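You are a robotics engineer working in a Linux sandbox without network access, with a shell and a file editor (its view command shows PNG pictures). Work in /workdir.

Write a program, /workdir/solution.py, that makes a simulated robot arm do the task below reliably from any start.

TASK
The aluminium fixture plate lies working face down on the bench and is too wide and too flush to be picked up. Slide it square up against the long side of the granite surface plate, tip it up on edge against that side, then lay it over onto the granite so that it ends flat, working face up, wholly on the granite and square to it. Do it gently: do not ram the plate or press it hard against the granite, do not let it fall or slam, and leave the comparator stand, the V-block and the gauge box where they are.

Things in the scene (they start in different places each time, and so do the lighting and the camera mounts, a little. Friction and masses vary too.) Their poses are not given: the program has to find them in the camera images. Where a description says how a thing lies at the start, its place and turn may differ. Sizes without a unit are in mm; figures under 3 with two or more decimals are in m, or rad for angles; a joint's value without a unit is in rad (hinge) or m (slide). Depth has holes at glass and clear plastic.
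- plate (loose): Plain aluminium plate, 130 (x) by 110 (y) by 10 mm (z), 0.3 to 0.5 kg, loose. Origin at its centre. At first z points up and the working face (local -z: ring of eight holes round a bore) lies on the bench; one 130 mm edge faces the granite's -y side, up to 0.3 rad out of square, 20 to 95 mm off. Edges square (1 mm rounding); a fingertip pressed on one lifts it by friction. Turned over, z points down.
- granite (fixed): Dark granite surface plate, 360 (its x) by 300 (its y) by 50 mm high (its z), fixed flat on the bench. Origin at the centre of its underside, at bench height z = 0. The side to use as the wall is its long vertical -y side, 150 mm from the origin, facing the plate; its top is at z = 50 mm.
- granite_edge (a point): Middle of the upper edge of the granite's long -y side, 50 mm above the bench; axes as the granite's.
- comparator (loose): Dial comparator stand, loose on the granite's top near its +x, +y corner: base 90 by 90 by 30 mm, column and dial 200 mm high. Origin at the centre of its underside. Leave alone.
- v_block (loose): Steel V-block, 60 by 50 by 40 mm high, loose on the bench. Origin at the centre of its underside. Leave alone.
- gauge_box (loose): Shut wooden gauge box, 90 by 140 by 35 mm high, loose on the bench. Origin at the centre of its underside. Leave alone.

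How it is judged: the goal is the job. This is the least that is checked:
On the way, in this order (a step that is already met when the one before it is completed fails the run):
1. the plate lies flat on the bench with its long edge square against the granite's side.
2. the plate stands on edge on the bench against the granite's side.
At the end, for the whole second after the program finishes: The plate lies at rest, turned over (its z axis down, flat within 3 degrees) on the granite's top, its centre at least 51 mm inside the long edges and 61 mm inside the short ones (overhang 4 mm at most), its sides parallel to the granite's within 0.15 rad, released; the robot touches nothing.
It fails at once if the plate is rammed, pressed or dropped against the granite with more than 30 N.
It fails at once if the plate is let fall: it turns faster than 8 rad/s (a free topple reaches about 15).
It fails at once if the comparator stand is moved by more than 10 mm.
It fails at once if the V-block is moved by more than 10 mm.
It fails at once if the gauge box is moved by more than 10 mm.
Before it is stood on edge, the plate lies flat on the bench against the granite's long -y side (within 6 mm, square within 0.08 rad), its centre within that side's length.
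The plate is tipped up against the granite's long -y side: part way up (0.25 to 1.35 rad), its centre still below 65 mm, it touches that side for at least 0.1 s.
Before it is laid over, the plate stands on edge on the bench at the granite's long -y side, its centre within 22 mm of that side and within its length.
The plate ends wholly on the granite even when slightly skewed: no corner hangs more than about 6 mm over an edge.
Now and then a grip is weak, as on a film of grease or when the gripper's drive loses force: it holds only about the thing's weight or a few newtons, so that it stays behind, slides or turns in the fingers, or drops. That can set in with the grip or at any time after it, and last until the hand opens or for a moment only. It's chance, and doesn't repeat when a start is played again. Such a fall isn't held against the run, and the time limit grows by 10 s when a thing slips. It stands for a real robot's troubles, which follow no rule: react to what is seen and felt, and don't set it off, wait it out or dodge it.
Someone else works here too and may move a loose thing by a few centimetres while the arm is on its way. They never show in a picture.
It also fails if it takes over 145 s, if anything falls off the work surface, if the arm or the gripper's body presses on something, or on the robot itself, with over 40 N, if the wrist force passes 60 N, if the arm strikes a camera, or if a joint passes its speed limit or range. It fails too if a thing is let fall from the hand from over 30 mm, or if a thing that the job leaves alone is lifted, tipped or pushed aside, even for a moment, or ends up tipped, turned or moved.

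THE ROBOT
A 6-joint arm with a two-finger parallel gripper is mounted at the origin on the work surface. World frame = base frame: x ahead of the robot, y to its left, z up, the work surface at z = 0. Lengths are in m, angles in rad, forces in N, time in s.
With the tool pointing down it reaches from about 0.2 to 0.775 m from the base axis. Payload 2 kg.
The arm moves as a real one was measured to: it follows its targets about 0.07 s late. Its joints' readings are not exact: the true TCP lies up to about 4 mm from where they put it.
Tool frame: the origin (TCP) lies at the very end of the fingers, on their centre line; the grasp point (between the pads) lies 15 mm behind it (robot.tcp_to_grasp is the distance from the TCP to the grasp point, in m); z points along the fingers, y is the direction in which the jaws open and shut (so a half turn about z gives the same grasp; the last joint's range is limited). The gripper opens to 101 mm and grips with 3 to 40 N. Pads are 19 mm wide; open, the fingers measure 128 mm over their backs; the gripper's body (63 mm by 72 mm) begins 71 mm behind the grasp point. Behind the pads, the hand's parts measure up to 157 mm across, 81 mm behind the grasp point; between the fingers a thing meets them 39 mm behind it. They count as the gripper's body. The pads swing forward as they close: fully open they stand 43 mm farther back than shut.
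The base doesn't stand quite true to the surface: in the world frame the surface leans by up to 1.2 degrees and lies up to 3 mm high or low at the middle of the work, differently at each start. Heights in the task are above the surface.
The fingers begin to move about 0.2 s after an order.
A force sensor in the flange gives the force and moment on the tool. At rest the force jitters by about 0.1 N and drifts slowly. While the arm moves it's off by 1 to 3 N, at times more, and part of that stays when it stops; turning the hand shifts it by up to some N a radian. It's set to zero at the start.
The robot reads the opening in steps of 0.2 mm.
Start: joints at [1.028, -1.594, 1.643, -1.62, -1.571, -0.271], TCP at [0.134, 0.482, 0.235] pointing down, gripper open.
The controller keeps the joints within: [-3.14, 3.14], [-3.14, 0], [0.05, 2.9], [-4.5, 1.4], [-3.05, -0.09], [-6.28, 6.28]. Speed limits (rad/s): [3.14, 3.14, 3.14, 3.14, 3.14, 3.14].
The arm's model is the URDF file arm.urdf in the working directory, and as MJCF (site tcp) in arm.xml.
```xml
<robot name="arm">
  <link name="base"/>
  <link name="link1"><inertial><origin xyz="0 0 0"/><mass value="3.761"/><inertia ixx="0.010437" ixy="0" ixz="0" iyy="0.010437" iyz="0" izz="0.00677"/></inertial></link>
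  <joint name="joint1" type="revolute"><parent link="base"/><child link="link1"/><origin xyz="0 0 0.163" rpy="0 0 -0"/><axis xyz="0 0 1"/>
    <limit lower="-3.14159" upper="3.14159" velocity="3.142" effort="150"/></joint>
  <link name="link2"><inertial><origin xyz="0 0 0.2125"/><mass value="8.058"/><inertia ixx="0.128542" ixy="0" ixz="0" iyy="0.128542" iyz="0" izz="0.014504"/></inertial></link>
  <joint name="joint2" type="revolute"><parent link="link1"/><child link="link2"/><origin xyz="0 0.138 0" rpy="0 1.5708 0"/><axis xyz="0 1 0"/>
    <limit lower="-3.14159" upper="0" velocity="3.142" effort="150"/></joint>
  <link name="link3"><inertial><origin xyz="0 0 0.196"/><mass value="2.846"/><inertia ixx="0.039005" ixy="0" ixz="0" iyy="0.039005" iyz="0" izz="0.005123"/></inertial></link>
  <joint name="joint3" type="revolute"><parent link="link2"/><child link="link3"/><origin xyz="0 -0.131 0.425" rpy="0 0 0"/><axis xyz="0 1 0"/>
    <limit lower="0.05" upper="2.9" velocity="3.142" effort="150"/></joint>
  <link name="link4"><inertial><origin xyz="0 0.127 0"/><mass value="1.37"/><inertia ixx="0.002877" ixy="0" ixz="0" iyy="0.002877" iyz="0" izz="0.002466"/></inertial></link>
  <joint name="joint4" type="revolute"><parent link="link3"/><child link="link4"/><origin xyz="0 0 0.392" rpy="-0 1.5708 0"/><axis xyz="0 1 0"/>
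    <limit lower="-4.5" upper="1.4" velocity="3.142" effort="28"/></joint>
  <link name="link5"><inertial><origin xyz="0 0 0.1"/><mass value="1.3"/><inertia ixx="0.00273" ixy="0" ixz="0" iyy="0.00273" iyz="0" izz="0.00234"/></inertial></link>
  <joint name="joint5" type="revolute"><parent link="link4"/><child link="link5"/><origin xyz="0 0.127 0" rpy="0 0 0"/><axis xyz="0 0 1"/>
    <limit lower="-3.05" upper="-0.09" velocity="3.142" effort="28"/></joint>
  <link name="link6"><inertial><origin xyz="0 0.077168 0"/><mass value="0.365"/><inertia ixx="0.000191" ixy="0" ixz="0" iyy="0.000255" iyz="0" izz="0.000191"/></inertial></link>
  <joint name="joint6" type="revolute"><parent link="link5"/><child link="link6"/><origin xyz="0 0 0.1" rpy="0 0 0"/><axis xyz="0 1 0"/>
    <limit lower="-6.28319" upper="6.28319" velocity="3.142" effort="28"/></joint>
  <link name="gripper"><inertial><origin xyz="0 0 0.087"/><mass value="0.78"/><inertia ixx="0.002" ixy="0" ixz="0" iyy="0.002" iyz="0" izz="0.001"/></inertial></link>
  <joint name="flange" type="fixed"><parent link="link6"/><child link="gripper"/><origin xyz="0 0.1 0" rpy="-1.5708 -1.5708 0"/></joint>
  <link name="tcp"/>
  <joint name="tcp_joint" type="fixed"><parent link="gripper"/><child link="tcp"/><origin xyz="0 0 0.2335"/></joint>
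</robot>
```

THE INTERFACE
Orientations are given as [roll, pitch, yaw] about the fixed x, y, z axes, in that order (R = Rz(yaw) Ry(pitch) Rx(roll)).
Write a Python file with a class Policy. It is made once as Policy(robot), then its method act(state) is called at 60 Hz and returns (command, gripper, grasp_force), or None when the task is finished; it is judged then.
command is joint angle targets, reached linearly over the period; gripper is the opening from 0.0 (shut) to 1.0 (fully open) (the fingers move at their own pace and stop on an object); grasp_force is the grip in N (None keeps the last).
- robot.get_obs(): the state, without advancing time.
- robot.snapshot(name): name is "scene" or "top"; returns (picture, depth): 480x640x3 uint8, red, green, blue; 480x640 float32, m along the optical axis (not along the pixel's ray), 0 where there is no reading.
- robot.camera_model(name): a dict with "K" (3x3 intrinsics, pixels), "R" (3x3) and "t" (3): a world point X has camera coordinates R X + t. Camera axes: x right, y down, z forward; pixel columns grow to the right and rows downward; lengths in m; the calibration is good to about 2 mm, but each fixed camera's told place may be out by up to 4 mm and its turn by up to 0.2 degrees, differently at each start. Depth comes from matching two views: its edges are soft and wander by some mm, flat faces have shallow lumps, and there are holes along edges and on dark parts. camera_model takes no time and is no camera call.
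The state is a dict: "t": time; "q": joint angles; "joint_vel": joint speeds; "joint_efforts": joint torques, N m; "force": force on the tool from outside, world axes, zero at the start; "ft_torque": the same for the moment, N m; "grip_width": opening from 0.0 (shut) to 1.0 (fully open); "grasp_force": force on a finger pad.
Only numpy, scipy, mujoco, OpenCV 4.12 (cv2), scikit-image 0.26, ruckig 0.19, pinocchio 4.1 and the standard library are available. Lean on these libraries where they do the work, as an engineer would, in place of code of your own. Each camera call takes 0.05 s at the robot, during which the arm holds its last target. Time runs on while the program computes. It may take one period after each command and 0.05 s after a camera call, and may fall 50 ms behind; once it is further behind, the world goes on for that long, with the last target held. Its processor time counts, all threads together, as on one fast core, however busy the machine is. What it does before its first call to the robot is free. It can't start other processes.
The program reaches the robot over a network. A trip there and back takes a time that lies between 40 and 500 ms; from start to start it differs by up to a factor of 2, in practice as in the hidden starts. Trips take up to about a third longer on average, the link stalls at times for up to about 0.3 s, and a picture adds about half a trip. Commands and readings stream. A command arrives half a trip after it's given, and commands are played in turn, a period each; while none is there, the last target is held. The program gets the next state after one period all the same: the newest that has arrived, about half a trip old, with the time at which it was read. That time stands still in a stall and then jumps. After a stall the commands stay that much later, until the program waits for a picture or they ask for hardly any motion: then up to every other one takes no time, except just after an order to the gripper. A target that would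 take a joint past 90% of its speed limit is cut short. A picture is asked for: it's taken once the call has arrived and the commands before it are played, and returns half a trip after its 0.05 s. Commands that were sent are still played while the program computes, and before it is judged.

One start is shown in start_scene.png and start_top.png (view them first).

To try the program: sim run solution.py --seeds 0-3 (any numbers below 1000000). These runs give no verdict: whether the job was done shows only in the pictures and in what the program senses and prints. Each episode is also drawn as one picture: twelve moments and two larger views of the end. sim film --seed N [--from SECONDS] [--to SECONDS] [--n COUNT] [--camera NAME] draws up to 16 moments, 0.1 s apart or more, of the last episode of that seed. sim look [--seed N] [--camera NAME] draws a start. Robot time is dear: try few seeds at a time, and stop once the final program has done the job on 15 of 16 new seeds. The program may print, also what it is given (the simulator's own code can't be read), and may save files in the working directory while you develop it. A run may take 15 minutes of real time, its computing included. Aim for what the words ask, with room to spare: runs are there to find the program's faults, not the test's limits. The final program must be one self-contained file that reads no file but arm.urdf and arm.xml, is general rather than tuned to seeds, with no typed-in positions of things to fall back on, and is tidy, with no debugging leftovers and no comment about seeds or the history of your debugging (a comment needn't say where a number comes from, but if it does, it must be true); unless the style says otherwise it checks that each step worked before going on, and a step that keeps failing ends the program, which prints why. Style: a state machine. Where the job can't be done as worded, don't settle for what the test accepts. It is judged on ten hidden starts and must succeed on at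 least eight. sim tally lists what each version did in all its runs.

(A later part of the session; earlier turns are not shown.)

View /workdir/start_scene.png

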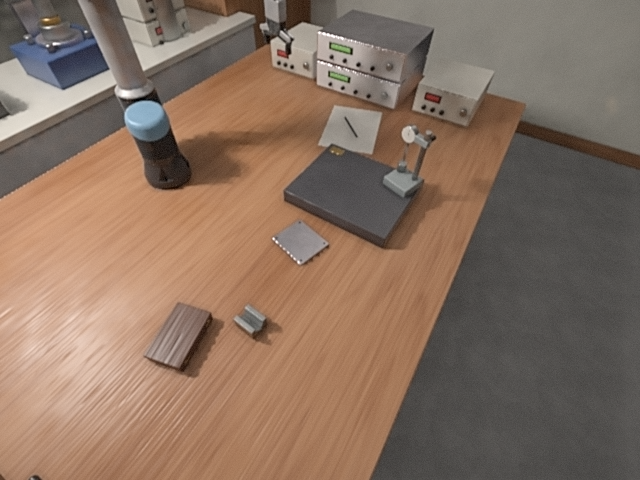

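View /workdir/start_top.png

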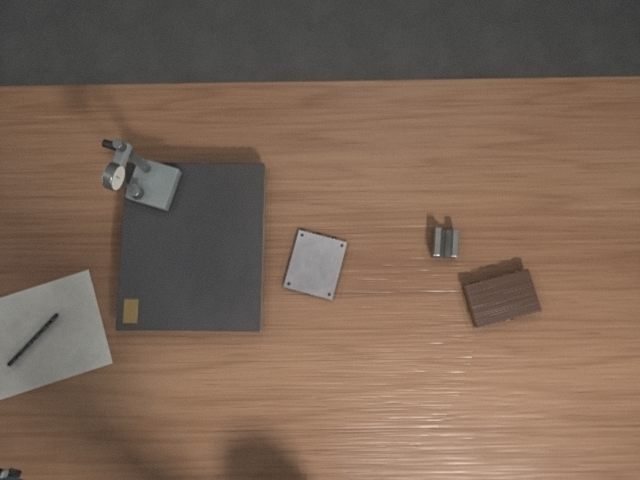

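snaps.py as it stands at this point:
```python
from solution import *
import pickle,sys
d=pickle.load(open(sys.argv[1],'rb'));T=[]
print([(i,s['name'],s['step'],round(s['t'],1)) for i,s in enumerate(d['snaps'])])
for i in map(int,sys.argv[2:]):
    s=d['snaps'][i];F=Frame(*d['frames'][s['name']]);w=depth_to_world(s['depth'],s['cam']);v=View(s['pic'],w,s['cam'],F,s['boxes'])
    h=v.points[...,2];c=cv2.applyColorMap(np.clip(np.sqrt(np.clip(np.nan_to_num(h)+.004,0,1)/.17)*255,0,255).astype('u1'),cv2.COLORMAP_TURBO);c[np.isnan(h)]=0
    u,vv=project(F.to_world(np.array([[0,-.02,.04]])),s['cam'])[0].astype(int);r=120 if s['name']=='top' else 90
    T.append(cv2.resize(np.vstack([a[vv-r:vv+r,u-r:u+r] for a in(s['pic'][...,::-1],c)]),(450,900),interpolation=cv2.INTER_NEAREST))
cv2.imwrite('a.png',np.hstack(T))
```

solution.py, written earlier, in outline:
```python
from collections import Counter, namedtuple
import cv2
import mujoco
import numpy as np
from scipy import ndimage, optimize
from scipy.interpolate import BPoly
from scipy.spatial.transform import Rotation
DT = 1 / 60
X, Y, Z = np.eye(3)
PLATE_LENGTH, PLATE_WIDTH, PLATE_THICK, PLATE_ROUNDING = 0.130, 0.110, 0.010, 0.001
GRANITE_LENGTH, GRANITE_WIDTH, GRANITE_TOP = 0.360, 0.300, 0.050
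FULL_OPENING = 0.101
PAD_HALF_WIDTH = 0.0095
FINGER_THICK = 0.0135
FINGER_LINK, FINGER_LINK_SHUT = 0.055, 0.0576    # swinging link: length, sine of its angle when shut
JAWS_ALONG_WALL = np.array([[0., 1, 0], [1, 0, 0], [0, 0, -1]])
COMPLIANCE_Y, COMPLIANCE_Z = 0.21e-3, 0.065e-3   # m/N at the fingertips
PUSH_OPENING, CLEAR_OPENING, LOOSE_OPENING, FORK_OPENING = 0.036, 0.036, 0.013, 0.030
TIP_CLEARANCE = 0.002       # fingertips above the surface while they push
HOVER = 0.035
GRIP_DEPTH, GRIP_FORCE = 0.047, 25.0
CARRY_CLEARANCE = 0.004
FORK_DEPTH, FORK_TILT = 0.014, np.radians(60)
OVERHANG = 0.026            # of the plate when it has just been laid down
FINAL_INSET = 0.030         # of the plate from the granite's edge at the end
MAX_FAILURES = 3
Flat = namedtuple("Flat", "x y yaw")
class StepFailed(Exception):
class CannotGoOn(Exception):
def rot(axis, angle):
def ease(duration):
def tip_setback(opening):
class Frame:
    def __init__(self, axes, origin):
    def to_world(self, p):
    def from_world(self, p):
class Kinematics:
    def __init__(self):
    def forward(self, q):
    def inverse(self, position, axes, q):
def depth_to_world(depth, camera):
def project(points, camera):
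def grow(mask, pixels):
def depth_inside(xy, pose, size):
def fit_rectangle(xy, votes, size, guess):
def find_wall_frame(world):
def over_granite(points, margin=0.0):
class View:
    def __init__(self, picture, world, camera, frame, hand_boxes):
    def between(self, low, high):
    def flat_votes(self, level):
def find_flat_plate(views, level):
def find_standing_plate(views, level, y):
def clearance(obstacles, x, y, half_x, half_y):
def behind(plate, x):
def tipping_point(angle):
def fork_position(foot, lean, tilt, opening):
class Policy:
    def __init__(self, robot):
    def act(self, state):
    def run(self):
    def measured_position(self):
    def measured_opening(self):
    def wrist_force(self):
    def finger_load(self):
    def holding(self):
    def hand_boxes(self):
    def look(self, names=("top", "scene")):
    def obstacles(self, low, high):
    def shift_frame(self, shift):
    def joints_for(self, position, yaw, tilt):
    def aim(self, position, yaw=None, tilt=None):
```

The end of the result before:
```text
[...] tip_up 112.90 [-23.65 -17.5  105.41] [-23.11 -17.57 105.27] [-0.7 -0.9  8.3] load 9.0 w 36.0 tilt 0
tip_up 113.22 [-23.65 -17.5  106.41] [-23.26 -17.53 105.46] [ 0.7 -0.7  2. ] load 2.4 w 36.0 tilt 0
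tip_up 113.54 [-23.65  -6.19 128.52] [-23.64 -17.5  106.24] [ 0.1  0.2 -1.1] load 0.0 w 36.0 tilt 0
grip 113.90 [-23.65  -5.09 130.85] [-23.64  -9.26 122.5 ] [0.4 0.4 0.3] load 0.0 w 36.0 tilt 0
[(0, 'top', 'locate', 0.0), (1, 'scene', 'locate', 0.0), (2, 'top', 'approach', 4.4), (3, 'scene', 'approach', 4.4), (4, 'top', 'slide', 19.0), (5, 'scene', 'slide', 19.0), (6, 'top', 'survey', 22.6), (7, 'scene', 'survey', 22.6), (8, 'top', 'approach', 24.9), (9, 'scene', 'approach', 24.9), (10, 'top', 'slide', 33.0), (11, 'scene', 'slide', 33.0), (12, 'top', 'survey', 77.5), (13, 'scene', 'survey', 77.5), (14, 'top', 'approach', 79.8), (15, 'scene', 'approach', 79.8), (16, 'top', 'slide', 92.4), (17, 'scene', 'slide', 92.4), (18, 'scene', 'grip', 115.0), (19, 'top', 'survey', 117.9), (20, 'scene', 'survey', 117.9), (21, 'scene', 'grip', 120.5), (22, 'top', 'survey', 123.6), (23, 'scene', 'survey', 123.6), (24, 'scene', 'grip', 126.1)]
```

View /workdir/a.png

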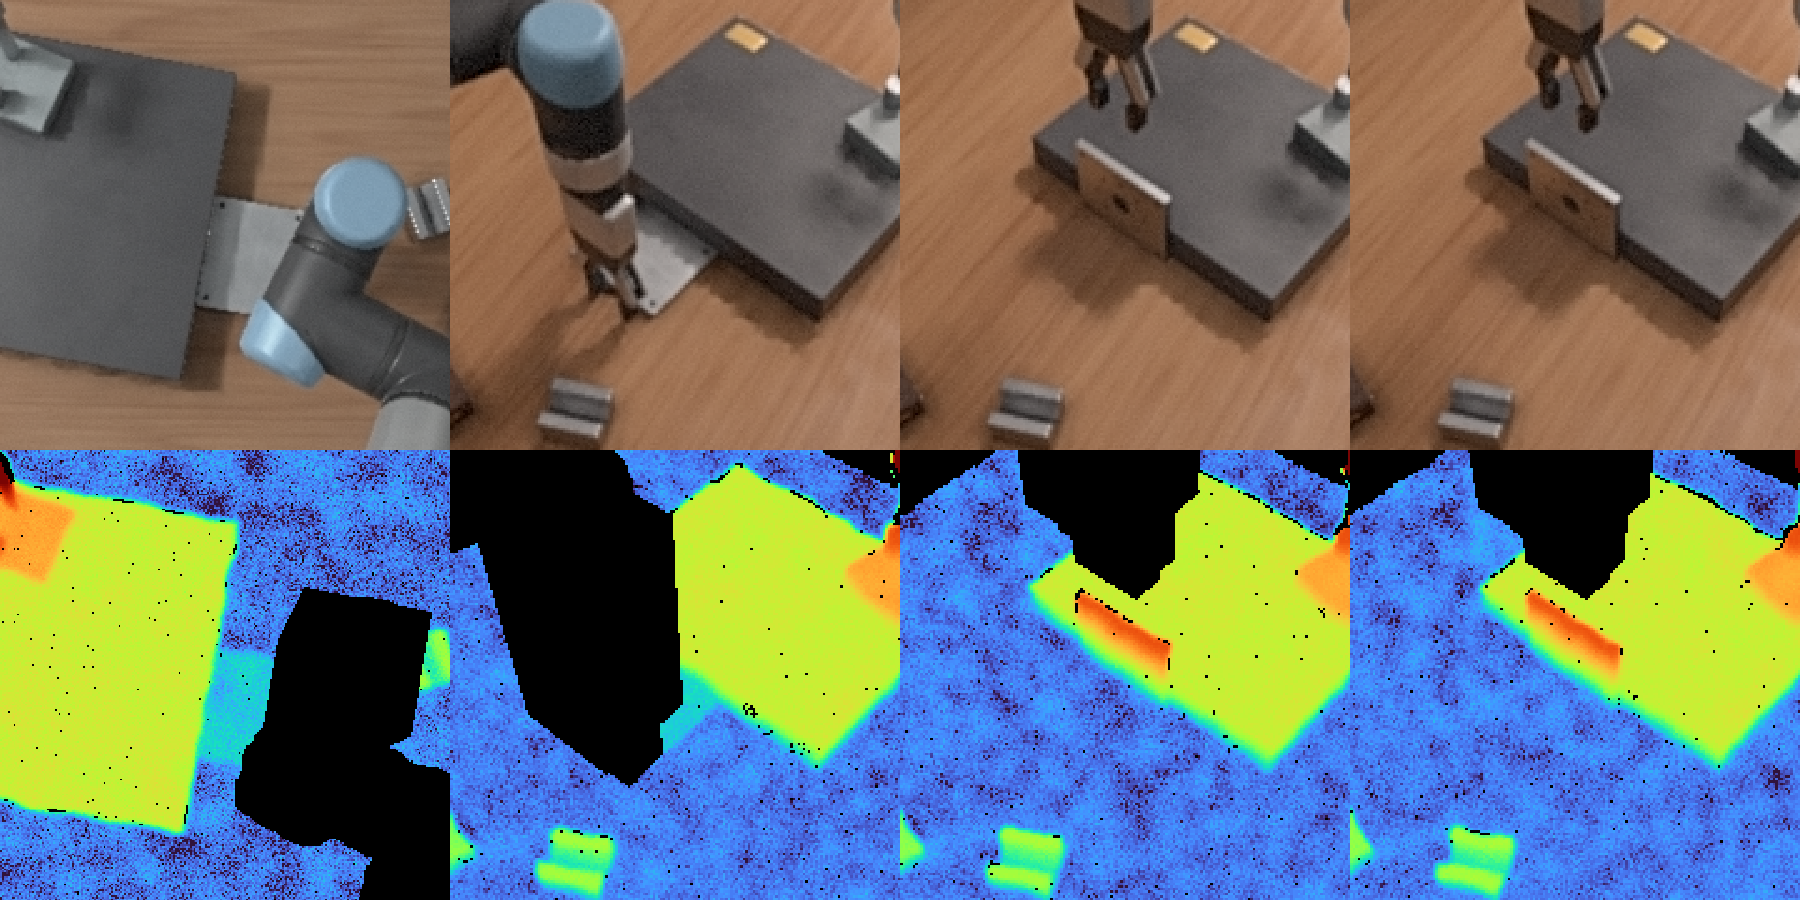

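```bash
cd /workdir; cat > arc.py <<'E'
from solution import *
import pickle,sys
np.set_printoptions(precision=2,suppress=True,linewidth=170)
d=pickle.load(open(sys.argv[1],'rb'));t0=float(sys.argv[2])
L=[x for x in d['log'] if x['step']=='tip_up' and x['t']>t0 and x['load']>4]
A=np.linspace(-.02,1.65,1700);P=np.array([tipping_point(a) for a in A])
for x in L[::40]:
    p=x['p']+[0,PAD_HALF_WIDTH,tip_setback(PUSH_OPENING)];i=np.argmin(np.linalg.norm(P[:,1:]-p[1:],axis=1));o=rot(X,-A[i])@-Y
    print('%.1f ang %.1f resid %.2f load %.1f'%(x['t'],np.degrees(A[i]),(p-P[i])@o*1e3,x['load']),x['f'])
# joint stiffness from still moments in contact
K=Kinematics();rows=[]
for a,b in zip(d['log'][:-50],d['log'][50:]):
    if np.abs(a['qc']-b['qc']).max()<1e-5 and b['load']>6:
        K.forward(b['q']);J=np.zeros((6,6));mujoco.mj_comPos(K.model,K.data);mujoco.mj_jacSite(K.model,K.data,J[:3],J[3:],0)
        rows.append((J[:3].T@b['fw'],b['q']-b['qc']))
rows=np.array(rows);print(len(rows),(rows[:,0]**2).sum(0)/(rows[:,0]*rows[:,1]).sum(0))
E
python arc.py data/run_29059.pkl 92; python snaps.py data/run_29059.pkl 18 21 >/dev/null; python - <<'E'
from solution import *
import pickle
d=pickle.load(open('data/run_29059.pkl','rb'))
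for i in (18,21,20,19):
    s=d['snaps'][i];v=View(s['pic'],depth_to_world(s['depth'],s['cam']),s['cam'],Frame(*d['frames'][s['name']]),s['boxes'])
    p=v.between(.062,.098);p=p[abs(p[:,1])<.06];print(len(p),len(p) and (np.percentile(p,[1,10,50,90,99],axis=0).T*1e3).round())
E
```

View /workdir/a.png

```text
92.4 ang 0.5 resid -0.87 load 15.2 [ -1.6  -15.79  -1.93]
95.4 ang 0.0 resid -0.68 load 13.8 [ -0.01 -13.77  -1.3 ]
96.0 ang 0.3 resid -0.60 load 13.6 [ -0.2  -13.72  -1.92]
96.7 ang 2.7 resid -0.77 load 12.2 [  0.02 -12.09  -2.6 ]
97.4 ang 7.6 resid -1.04 load 10.2 [ -0.07 -11.46  -1.81]
98.0 ang 11.1 resid -1.16 load 10.3 [ -0.6  -10.68  -1.15]
98.7 ang 14.2 resid -1.33 load 10.7 [ -1.12 -11.99  -0.04]
99.4 ang 17.8 resid -1.40 load 10.7 [ -1.3  -11.53   1.11]
100.0 ang 21.7 resid -1.48 load 10.6 [ -0.99 -10.78   1.23]
100.7 ang 26.0 resid -1.54 load 10.6 [ -0.62 -10.74   1.6 ]
101.3 ang 29.8 resid -1.58 load 10.5 [ -0.51 -10.92   2.6 ]
102.0 ang 34.2 resid -1.64 load 10.5 [ -0.3  -10.7    3.21]
102.7 ang 38.6 resid -1.69 load 10.5 [ -0.78 -10.75   4.98]
103.3 ang 42.5 resid -1.69 load 10.6 [-1.   -9.53  4.67]
104.0 ang 47.6 resid -1.67 load 10.6 [ 0.51 -8.74  6.16]
104.7 ang 52.0 resid -1.58 load 10.4 [-0.02 -8.57  6.33]
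105.4 ang 56.1 resid -1.53 load 10.4 [-0.27 -7.73  7.57]
106.0 ang 60.7 resid -1.45 load 10.4 [-0.46 -6.08  8.21]
106.7 ang 65.3 resid -1.40 load 10.5 [-1.58 -5.84  8.49]
107.4 ang 69.9 resid -1.29 load 10.7 [-1.04 -4.72  9.08]
108.0 ang 74.4 resid -1.20 load 10.9 [-1.68 -4.04 10.4 ]
108.7 ang 78.5 resid -1.09 load 11.0 [-0.84 -2.75 10.7 ]
109.4 ang 81.4 resid -0.98 load 10.6 [-0.48 -1.94  9.63]
110.0 ang 83.6 resid -0.91 load 10.2 [-0.61 -1.63 10.04]
110.6 ang 85.6 resid -0.85 load 9.8 [-0.5  -2.    8.95]
111.3 ang 87.7 resid -0.72 load 9.4 [-0.   -0.75  9.12]
112.0 ang 89.7 resid -0.58 load 9.0 [-0.43 -0.91  8.23]
112.7 ang 90.0 resid -0.64 load 9.0 [-0.52 -0.86  8.35]
12 [ 27000.04   5646.05   5703.73   1289.53 -15684.96      0.01]
201 [[-36. -24.   8.  39.  43.]
 [-13. -12. -10.   5.  28.]
 [ 62.  66.  79.  94.  98.]]
197 [[-31. -20.  11.  39.  41.]
 [-14. -12. -10.   7.  30.]
 [ 62.  65.  79.  94.  97.]]
323 [[-94. -73. -15.  35.  41.]
 [-14. -12. -10.  12.  30.]
 [ 62.  66.  81.  95.  98.]]
0 0
```

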